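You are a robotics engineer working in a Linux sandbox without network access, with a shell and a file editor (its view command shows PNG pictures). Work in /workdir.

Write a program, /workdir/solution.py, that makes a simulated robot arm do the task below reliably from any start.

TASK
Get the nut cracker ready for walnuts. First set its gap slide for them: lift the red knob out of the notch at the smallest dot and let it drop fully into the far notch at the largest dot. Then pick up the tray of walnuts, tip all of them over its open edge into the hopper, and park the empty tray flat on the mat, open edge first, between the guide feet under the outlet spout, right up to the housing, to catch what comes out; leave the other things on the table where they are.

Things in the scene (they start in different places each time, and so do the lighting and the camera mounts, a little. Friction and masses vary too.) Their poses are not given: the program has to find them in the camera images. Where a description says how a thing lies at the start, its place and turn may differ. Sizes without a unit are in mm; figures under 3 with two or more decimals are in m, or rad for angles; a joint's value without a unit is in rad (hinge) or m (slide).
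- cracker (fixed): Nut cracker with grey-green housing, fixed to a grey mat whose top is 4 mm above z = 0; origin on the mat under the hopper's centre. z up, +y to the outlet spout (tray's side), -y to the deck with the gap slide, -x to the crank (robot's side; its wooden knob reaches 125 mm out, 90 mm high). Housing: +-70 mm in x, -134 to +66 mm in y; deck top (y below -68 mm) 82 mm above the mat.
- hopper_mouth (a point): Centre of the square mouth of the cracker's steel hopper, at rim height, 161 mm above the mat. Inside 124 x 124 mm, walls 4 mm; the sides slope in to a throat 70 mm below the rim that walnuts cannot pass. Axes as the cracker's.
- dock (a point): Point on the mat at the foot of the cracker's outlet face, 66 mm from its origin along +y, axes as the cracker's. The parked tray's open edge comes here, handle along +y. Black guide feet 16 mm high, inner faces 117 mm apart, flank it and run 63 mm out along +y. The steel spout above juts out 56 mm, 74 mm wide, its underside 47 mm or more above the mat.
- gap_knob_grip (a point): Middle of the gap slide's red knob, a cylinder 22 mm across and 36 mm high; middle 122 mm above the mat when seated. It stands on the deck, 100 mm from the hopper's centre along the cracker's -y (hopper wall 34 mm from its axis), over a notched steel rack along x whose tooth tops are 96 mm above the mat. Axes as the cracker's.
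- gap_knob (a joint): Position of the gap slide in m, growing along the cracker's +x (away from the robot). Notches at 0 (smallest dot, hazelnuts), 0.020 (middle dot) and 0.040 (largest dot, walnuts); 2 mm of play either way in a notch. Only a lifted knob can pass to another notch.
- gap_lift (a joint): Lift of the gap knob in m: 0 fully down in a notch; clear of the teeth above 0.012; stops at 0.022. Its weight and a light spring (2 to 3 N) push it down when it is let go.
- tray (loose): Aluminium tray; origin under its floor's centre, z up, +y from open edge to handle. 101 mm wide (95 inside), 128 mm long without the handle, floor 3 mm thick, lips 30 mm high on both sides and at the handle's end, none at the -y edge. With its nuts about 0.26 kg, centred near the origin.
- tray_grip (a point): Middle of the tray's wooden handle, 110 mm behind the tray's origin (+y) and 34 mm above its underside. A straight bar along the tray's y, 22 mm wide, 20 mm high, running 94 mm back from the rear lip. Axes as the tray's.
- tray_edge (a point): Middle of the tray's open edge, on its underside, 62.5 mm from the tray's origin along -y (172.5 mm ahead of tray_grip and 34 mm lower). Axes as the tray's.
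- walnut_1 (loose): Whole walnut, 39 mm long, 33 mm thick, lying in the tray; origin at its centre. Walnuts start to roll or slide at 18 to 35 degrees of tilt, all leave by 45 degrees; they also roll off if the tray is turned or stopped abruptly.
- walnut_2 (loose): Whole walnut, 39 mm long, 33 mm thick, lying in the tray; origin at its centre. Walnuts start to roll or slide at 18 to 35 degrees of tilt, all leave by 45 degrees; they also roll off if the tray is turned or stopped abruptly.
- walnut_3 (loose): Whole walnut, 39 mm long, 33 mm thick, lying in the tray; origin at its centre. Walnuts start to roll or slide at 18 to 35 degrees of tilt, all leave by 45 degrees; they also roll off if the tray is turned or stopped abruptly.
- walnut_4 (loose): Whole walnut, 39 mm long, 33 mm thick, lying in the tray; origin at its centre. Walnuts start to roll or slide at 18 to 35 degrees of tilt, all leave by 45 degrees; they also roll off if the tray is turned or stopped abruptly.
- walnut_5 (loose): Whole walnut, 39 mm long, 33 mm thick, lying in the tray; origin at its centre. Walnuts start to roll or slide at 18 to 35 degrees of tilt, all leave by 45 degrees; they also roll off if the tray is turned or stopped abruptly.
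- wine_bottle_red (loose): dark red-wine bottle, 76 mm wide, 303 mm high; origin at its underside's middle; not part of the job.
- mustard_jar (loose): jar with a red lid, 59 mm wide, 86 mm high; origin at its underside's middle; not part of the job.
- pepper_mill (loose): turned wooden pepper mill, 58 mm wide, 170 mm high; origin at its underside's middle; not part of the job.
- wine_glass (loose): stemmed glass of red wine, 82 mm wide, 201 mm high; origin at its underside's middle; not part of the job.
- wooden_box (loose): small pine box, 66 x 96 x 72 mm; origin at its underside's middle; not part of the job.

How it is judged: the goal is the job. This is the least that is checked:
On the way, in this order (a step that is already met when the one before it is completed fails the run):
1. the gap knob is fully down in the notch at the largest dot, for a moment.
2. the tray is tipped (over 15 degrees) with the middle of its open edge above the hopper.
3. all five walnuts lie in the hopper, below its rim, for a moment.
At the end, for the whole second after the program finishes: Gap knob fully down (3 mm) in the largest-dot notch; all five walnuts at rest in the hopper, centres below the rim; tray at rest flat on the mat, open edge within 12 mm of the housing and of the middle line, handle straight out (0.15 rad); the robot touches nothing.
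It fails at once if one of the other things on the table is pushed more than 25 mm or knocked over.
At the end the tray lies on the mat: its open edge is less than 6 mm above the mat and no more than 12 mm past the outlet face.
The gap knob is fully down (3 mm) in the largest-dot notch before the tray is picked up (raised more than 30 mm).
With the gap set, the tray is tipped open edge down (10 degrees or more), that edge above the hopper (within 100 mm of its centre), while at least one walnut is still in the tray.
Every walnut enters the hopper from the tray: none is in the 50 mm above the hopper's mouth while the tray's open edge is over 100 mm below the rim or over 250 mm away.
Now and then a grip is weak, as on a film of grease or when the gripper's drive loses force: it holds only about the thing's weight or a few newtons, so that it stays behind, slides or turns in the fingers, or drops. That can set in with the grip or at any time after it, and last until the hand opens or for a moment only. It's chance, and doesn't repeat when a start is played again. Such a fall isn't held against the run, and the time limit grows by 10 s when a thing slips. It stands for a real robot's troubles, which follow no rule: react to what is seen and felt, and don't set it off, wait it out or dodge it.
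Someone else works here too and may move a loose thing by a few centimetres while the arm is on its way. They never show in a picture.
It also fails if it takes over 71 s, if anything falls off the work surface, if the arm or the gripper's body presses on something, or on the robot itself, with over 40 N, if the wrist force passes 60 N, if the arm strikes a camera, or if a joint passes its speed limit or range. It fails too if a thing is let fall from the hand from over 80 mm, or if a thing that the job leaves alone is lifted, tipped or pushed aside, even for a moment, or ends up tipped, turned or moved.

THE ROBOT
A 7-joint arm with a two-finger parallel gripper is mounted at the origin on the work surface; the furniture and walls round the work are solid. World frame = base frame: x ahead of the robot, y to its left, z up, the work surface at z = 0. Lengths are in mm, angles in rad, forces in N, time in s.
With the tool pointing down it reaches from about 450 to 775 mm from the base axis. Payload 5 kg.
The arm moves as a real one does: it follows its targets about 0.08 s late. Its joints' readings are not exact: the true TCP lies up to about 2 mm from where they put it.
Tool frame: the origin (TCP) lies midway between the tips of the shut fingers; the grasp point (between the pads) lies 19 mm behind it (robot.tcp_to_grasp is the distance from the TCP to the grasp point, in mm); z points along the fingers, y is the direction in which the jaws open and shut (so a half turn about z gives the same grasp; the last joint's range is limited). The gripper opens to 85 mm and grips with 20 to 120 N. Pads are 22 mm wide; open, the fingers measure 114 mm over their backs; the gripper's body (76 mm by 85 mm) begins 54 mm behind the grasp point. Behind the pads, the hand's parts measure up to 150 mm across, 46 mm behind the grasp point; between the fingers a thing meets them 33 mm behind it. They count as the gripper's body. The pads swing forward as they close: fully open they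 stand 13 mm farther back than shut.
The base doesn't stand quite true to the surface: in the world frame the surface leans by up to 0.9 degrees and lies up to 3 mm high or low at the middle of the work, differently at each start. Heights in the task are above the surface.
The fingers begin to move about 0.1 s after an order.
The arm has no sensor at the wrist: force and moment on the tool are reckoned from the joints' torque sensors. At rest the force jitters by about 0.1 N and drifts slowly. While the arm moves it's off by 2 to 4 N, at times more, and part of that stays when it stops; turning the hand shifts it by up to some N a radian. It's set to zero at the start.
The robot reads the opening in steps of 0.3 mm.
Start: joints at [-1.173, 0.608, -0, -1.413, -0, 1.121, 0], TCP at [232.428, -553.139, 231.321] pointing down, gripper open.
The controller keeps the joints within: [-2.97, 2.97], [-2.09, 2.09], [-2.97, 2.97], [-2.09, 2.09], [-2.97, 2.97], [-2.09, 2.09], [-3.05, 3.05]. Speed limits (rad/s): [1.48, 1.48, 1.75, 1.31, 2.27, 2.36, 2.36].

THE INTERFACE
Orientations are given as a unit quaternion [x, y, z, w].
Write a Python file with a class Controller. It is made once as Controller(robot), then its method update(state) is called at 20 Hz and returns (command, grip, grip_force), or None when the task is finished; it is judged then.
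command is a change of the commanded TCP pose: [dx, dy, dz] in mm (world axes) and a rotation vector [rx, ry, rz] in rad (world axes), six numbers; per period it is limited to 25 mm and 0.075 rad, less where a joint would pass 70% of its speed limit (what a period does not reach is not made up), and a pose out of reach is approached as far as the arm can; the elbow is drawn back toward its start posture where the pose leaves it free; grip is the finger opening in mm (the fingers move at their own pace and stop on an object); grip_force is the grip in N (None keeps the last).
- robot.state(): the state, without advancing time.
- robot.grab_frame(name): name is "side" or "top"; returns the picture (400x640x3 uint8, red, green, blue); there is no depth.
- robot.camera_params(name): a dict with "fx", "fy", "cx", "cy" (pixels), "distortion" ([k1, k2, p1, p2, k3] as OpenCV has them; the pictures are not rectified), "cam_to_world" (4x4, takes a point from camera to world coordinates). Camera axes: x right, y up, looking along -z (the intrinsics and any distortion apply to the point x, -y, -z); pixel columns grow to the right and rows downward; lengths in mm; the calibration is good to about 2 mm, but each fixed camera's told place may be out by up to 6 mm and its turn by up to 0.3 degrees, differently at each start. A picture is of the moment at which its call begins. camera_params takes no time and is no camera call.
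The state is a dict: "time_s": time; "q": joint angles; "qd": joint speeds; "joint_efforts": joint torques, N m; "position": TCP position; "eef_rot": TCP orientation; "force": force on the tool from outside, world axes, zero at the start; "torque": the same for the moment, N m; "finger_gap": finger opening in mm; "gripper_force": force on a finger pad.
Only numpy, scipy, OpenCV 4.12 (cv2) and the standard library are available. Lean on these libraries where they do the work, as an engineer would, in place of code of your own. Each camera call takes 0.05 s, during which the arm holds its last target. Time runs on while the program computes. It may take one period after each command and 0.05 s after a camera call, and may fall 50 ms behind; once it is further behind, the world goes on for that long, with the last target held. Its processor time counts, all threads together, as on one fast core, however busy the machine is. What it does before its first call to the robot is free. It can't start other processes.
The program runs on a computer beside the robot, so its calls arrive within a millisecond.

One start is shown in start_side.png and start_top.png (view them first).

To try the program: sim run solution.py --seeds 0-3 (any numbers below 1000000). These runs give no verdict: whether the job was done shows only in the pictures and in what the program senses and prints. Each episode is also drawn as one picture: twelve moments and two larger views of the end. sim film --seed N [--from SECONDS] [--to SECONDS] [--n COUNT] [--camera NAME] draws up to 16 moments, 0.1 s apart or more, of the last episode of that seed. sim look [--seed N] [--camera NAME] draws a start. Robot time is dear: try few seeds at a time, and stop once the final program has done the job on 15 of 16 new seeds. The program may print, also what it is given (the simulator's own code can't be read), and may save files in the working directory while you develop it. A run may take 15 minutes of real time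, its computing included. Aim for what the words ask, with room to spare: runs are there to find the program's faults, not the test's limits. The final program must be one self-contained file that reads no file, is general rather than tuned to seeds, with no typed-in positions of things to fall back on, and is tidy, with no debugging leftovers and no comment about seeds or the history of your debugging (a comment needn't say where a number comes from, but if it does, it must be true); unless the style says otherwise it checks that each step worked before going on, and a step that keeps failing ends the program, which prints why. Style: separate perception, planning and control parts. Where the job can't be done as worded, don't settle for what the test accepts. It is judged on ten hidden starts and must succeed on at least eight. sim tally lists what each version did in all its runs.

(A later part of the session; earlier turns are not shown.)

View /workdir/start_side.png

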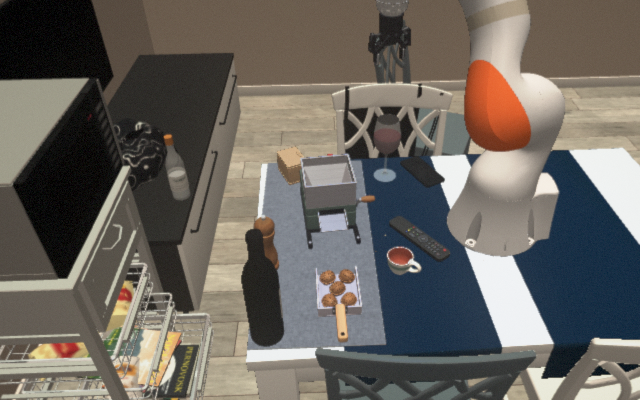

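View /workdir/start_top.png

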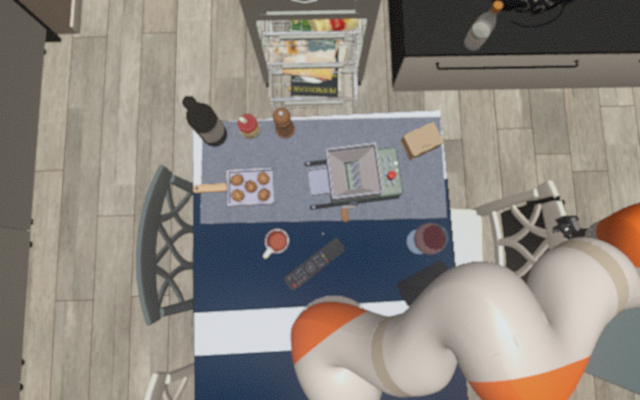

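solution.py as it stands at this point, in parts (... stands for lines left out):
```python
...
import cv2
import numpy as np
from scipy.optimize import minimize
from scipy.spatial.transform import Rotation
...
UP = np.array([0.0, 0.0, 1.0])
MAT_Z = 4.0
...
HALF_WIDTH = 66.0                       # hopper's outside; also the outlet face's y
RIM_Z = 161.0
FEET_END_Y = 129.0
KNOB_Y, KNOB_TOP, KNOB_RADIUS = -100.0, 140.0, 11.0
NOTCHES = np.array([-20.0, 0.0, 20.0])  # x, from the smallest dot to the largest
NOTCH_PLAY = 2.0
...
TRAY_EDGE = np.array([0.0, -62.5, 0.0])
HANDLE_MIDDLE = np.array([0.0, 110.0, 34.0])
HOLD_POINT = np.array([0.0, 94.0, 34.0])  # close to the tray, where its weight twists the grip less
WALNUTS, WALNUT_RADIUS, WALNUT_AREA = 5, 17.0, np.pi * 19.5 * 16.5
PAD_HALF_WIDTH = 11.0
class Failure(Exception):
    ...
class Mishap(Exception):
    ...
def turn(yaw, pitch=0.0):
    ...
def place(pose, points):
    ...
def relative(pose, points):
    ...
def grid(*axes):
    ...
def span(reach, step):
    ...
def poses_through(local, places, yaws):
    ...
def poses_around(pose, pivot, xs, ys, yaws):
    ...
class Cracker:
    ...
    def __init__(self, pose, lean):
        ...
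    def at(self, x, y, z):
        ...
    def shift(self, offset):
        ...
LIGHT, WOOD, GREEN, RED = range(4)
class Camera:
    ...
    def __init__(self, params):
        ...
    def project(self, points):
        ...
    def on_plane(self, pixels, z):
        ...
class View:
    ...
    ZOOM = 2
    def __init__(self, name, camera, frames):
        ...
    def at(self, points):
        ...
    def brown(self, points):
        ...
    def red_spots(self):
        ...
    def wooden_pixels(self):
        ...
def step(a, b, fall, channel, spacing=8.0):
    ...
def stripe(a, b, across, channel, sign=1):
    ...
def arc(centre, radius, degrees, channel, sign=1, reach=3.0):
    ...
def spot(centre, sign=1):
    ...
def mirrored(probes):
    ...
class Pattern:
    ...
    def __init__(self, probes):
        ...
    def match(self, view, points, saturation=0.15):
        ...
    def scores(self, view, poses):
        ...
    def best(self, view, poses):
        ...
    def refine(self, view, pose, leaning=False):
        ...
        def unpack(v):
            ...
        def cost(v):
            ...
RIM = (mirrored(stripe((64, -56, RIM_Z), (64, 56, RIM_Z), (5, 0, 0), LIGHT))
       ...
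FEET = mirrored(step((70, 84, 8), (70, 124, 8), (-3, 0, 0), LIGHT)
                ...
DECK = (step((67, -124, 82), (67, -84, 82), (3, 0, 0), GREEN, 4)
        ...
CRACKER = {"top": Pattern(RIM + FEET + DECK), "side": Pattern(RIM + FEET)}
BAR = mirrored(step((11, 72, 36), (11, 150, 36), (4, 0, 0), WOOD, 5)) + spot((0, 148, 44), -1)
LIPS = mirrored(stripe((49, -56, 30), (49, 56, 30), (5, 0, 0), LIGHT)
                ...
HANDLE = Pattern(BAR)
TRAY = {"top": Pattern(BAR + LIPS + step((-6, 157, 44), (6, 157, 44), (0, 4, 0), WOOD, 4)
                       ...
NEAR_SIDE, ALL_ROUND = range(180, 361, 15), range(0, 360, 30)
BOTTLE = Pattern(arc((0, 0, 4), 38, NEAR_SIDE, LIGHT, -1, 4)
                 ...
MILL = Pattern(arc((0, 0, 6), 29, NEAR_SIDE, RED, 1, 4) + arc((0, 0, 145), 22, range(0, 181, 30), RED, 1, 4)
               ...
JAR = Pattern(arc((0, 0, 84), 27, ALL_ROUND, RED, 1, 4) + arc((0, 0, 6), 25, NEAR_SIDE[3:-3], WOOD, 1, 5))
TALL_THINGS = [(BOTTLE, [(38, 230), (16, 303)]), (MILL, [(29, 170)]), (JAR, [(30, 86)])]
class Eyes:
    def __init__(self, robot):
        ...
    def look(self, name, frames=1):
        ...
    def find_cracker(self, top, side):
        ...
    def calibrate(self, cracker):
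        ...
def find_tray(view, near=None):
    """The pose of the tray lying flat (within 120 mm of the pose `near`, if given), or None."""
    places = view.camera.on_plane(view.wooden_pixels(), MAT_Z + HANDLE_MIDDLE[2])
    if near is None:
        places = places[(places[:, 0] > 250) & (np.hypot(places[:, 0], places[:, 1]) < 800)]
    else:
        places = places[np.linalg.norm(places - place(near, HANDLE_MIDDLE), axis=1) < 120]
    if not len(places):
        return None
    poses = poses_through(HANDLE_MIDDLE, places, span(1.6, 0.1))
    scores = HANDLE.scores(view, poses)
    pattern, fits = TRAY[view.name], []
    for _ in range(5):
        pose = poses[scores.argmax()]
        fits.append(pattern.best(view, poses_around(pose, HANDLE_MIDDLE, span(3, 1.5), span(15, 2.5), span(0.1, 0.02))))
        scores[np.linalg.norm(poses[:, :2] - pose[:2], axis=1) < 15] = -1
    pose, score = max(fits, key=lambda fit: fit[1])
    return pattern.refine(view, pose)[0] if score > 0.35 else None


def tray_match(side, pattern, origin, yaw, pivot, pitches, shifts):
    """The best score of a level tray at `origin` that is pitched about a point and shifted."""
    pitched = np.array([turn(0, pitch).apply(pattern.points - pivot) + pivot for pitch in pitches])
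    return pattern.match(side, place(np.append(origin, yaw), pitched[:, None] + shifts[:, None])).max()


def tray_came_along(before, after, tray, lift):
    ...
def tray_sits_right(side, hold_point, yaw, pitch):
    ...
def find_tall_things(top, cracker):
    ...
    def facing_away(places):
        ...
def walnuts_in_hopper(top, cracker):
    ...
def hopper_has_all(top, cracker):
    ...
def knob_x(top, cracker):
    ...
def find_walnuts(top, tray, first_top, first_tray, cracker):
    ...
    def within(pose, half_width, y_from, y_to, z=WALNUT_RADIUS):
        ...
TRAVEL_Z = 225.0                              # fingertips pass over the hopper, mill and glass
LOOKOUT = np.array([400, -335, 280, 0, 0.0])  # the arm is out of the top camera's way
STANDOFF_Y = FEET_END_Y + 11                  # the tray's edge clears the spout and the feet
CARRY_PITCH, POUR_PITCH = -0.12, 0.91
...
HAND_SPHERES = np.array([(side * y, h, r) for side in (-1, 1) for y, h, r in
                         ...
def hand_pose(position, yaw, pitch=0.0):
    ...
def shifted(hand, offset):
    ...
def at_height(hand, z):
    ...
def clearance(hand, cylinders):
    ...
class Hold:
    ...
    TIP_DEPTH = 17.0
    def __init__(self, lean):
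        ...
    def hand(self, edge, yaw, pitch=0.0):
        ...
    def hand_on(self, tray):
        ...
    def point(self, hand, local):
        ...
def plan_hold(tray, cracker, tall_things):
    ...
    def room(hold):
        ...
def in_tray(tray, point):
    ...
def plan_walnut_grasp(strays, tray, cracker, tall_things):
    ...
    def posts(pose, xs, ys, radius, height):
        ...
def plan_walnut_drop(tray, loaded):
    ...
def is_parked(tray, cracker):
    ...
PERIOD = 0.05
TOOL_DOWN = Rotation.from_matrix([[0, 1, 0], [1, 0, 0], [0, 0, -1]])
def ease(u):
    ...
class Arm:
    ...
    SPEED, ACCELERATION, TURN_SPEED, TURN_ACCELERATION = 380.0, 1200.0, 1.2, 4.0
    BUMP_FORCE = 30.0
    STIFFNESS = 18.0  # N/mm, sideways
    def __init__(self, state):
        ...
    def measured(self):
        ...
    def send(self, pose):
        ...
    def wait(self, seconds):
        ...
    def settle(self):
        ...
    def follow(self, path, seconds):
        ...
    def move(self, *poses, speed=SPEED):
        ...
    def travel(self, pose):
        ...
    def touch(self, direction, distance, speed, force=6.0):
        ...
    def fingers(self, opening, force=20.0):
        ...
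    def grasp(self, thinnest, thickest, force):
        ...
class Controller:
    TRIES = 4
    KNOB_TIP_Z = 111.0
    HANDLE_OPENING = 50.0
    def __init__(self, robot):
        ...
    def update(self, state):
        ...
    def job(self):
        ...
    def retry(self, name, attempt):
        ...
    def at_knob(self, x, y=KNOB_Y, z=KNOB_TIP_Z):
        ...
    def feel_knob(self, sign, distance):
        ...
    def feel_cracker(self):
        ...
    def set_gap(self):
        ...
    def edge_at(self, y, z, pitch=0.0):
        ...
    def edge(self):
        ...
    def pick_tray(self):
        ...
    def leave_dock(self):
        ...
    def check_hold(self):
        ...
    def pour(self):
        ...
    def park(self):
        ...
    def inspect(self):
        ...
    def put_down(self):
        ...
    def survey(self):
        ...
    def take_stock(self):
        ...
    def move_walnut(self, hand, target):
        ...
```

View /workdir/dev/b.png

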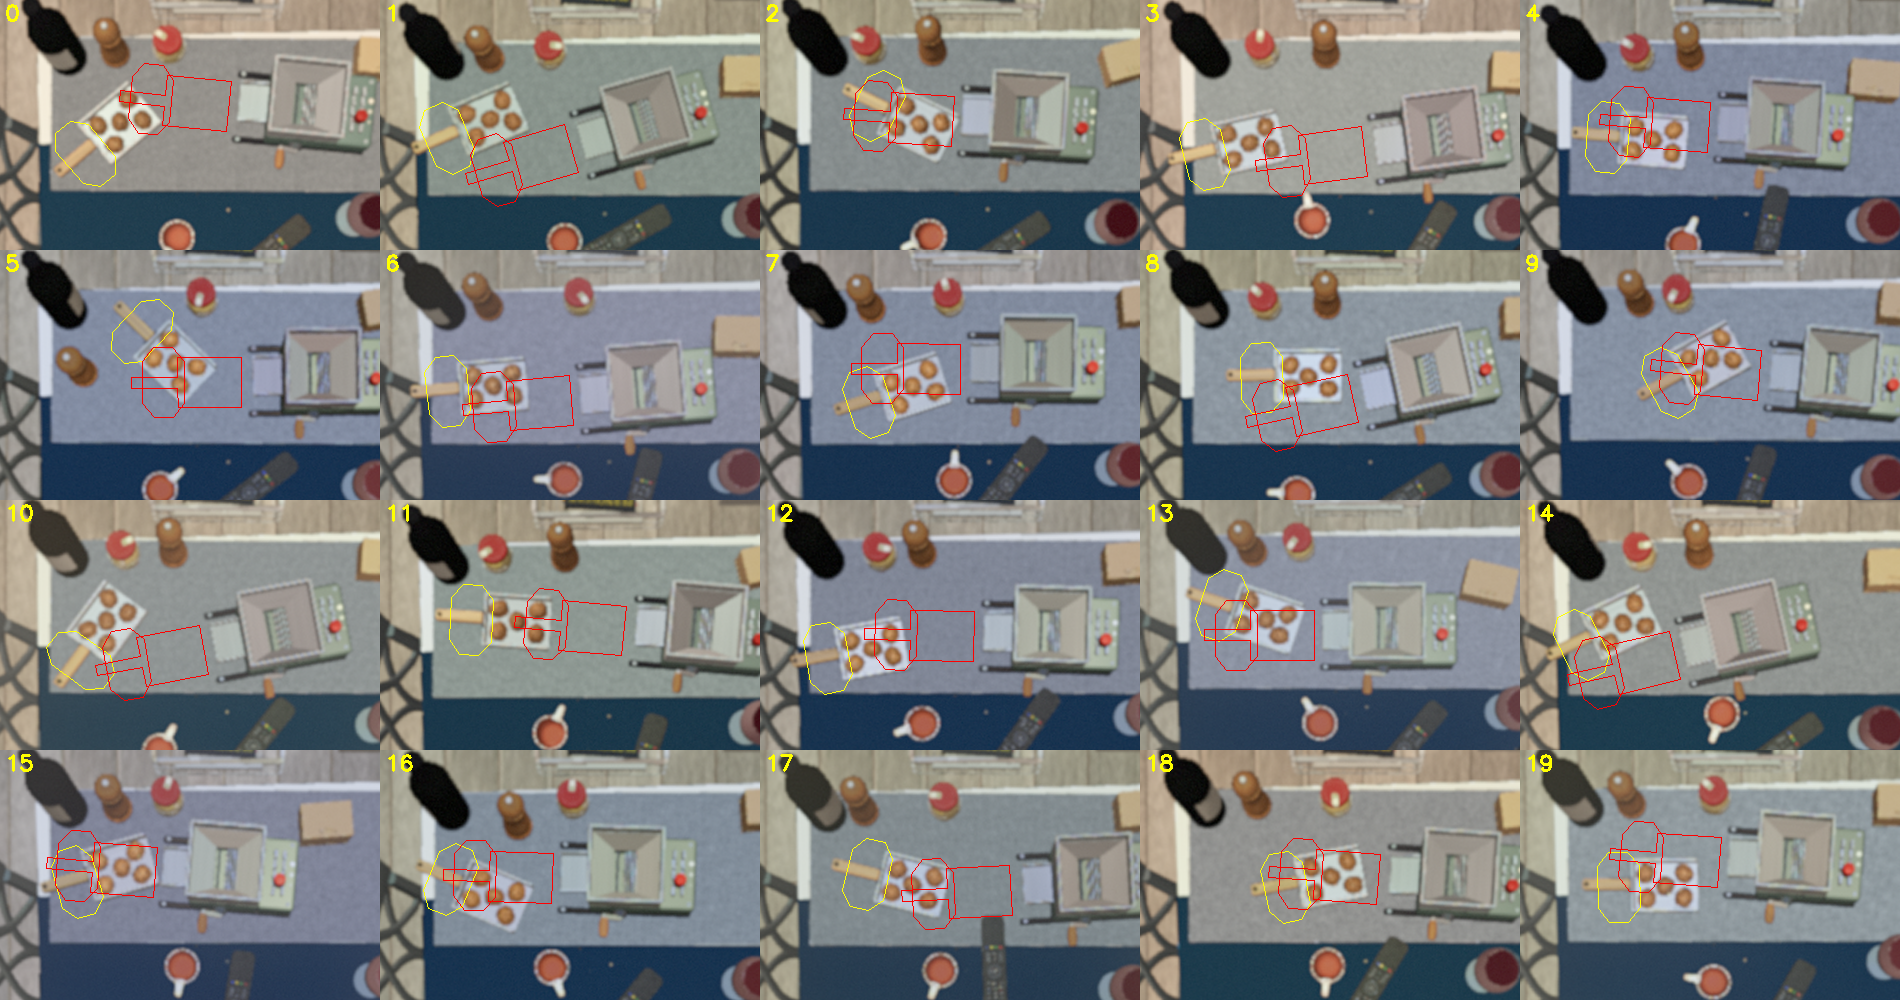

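```bash
cd /workdir; python3 - <<'E'
t=open('solution.py').read()
a=t.index("    pattern, fits = TRAY[view.name], []"); b=t.index("def tray_match")
t=t[:a]+'''    guesses = [] if near is None else [near]
    for _ in range(12):
        guesses.append(poses[scores.argmax()])
        scores[np.linalg.norm(poses[:, :2] - guesses[-1][:2], axis=1) < 15] = -1
    pattern = TRAY[view.name]
    nearby = [poses_around(guess, HANDLE_MIDDLE, span(4.5, 1.5), span(15, 3), span(0.08, 0.02)) for guess in guesses]
    pose, score = pattern.best(view, np.vstack(nearby))
    return pattern.refine(view, pose)[0] if score > 0.38 else None


'''+t[b:]
open('solution.py','w').write(t)
E
python3 dev/t3.py
```

View /workdir/dev/b.png

```text
0 [-5.188 11.208  0.009] [ 0.737 -1.405] [0.443 0.24 ] [-2.11  -7.069  0.013] 0.66 0.89 [1.   0.87 0.99] [[98, 38], [80, 49]] 5 5 -21.5 0.00 0.44 0.05
1 [ 3.948 -7.311  0.003] [ 1.704 -0.567] [ 0.863 -1.355] [-0.739 -0.551 -0.004] 0.66 0.90 [1.   0.93 0.99] [[52, 104], [46, 97]] 5 5 -21.5 0.00 0.50 0.06
2 [ 3.59  13.022  0.001] [ 0.238 -1.618] [0.158 1.728] [-2.689 -4.629 -0.009] 0.64 0.89 [1.   0.91 0.99] [[42, 55], [58, 70]] 5 5 -22.5 0.00 0.51 0.06
3 [-0.958  2.899 -0.015] [-1.447 -0.625] [-1.55  -1.677] [-1.087  0.627 -0.016] 0.61 0.88 [1.   0.88 0.98] [[86, 39], [82, 35]] 5 5 -23.4 0.00 0.54 0.06
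4 [ 8.632 -4.667  0.016] [ 1.517 -0.656] [ 0.804 -0.91 ] [-2.438 -0.719  0.001] 0.66 0.77 [1.   0.92 1.  ] [[51, 53], [57, 66]] 5 5 -22.1 0.00 0.55 0.07
5 [3.315 5.742 0.008] [ 0.35 -2.12] [-0.244 -0.114] [-3.623 -2.521 -0.004] 0.64 0.61 [0.99 0.92 0.99] [[47, 86], [50, 110]] 5 5 -20.7 0.00 0.57 0.07
6 [ 0.825  3.881 -0.003] [ 1.53  -0.917] [-0.05  -2.298] [-0.339 -1.717 -0.015] 0.62 0.84 [1.   0.86 0.99] [[54, 102], [53, 102]] 5 5 -18.9 0.00 0.53 0.08
7 [ 0.5    5.279 -0.004] [-0.801 -2.249] [-0.132 -0.914] [-0.75  -3.802 -0.003] 0.65 0.90 [1.   0.93 1.  ] [[93, 24], [88, 29]] 5 5 -22.1 0.00 0.55 0.07
8 [-0.734 -1.538  0.002] [ 1.405 -0.545] [-0.134 -1.459] [-1.654  0.979 -0.007] 0.63 0.74 [1.   0.92 0.99] [[73, 66], [82, 65]] 5 5 -20.1 0.00 0.54 0.07
9 [-1.842 13.4    0.01 ] [ 1.357 -0.089] [1.195 0.753] [-2.012 -2.667  0.004] 0.66 0.88 [1.   0.91 0.99] [[70, 71], [69, 81]] 5 5 -21.0 0.00 0.56 0.06
10 [1.636 7.633 0.009] [ 1.091 -1.843] [ 0.355 -1.393] [-1.955 -3.231  0.017] 0.63 0.81 [0.99 0.87 0.98] [[108, 86], [73, 83]] 5 5 -22.9 0.00 0.55 0.06
11 [20.691  1.364  0.014] [0.595 0.725] [-0.632  0.016] [-1.602  2.266 -0.   ] 0.66 0.81 [1.   0.91 0.99] [[16, 41], [24, 39]] 5 5 -22.0 0.00 0.58 0.07
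12 [ 4.578 -4.256  0.   ] [-0.465 -0.478] [-0.913 -1.118] [-3.556  2.637 -0.003] 0.68 0.88 [1.   0.88 0.99] [[89, 70], [87, 66]] 5 5 -22.5 0.00 0.53 0.07
13 [-12.884  -6.209   0.005] [ 0.564 -1.49 ] [ 1.161 -1.851] [-1.138 -0.606 -0.006] 0.62 0.90 [1.   0.89 0.99] [[9, 66], [20, 68]] 5 5 -20.1 0.00 0.54 0.07
14 [ 7.904 -3.785 -0.005] [0.048 0.002] [-1.095 -0.924] [-1.046 -0.576 -0.009] 0.65 0.90 [1.   0.92 0.99] [[68, 117], [54, 116]] 5 5 -20.2 0.00 0.54 0.07
15 [-1.125  7.02  -0.   ] [ 0.627 -1.183] [0.681 0.68 ] [-1.469 -4.098 -0.   ] 0.69 0.90 [1.   0.84 0.99] [[41, 11], [39, 17]] 5 5 -22.1 0.00 0.60 0.07
16 [10.953  1.816  0.001] [1.076 0.035] [-0.156 -2.126] [-1.319  0.879 -0.003] 0.61 0.88 [1.   0.93 0.98] [[37, 38], [45, 38]] 5 5 -20.9 0.00 0.55 0.07
17 [  4.498 -10.612   0.005] [ 0.203 -1.456] [-0.746 -2.342] [-2.05  -1.913 -0.004] 0.64 0.89 [0.96 0.87 0.99] [[33, 55], [39, 54]] 5 5 -21.3 0.00 0.49 0.07
18 [-1.174  0.279 -0.009] [-1.184 -0.953] [-0.469 -0.468] [-1.982 -0.591 -0.002] 0.65 0.91 [1.   0.87 0.98] [[73, 77], [77, 87]] 5 5 -21.6 0.00 0.52 0.07
19 [ 4.205 -3.355 -0.002] [-1.132 -1.609] [-0.421 -0.803] [-1.247 -3.066 -0.001] 0.63 0.80 [1.   0.85 0.99] [[67, 7], [64, 14]] 5 5 -22.4 0.00 0.50 0.06
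--- logged runs
2 [ 0.071 -0.242  0.     0.002] [ 0.03  -0.696  0.     0.003] True [True, True] 4.551806639725317
3 [-0.24   0.022  0.     0.   ] [-0.515 -0.382  0.    -0.005] True [True, True] 4.551806639725317
4 [0.982 0.127 0.    0.01 ] [1.193 0.234 0.    0.01 ] True [True, True] 4.6349085214329735
5 [ 0.021 -0.669  0.    -0.025] [ 1.565  0.279  0.    -0.029] True [True, True] 4.2114846479701535
6 [-7.666 -0.318  0.    -0.062] [ 0.596 -0.602  0.    -0.   ] False [False, False] 
7 [-0.081 -0.079  0.    -0.   ] [ 0.027 -0.397  0.    -0.004] True [True, True] 4.479587147288902
8 [-0.719 -0.168  0.    -0.004] [-1.135  0.046  0.    -0.009] True [True, True] 4.588411040001309
9 [ 0.001 -0.19   0.    -0.   ] [-0.222 -0.376 -0.    -0.004] True [True, True] 4.326244389375964
10 [ 0.206 -0.279  0.     0.004] [ 0.134 -0.133  0.     0.003] True [True, True] 4.20159156681448
11 [ 3.552 -0.059  0.     0.033] [0.196 0.316 0.    0.005] False [True, True] 4.545870791031914
```

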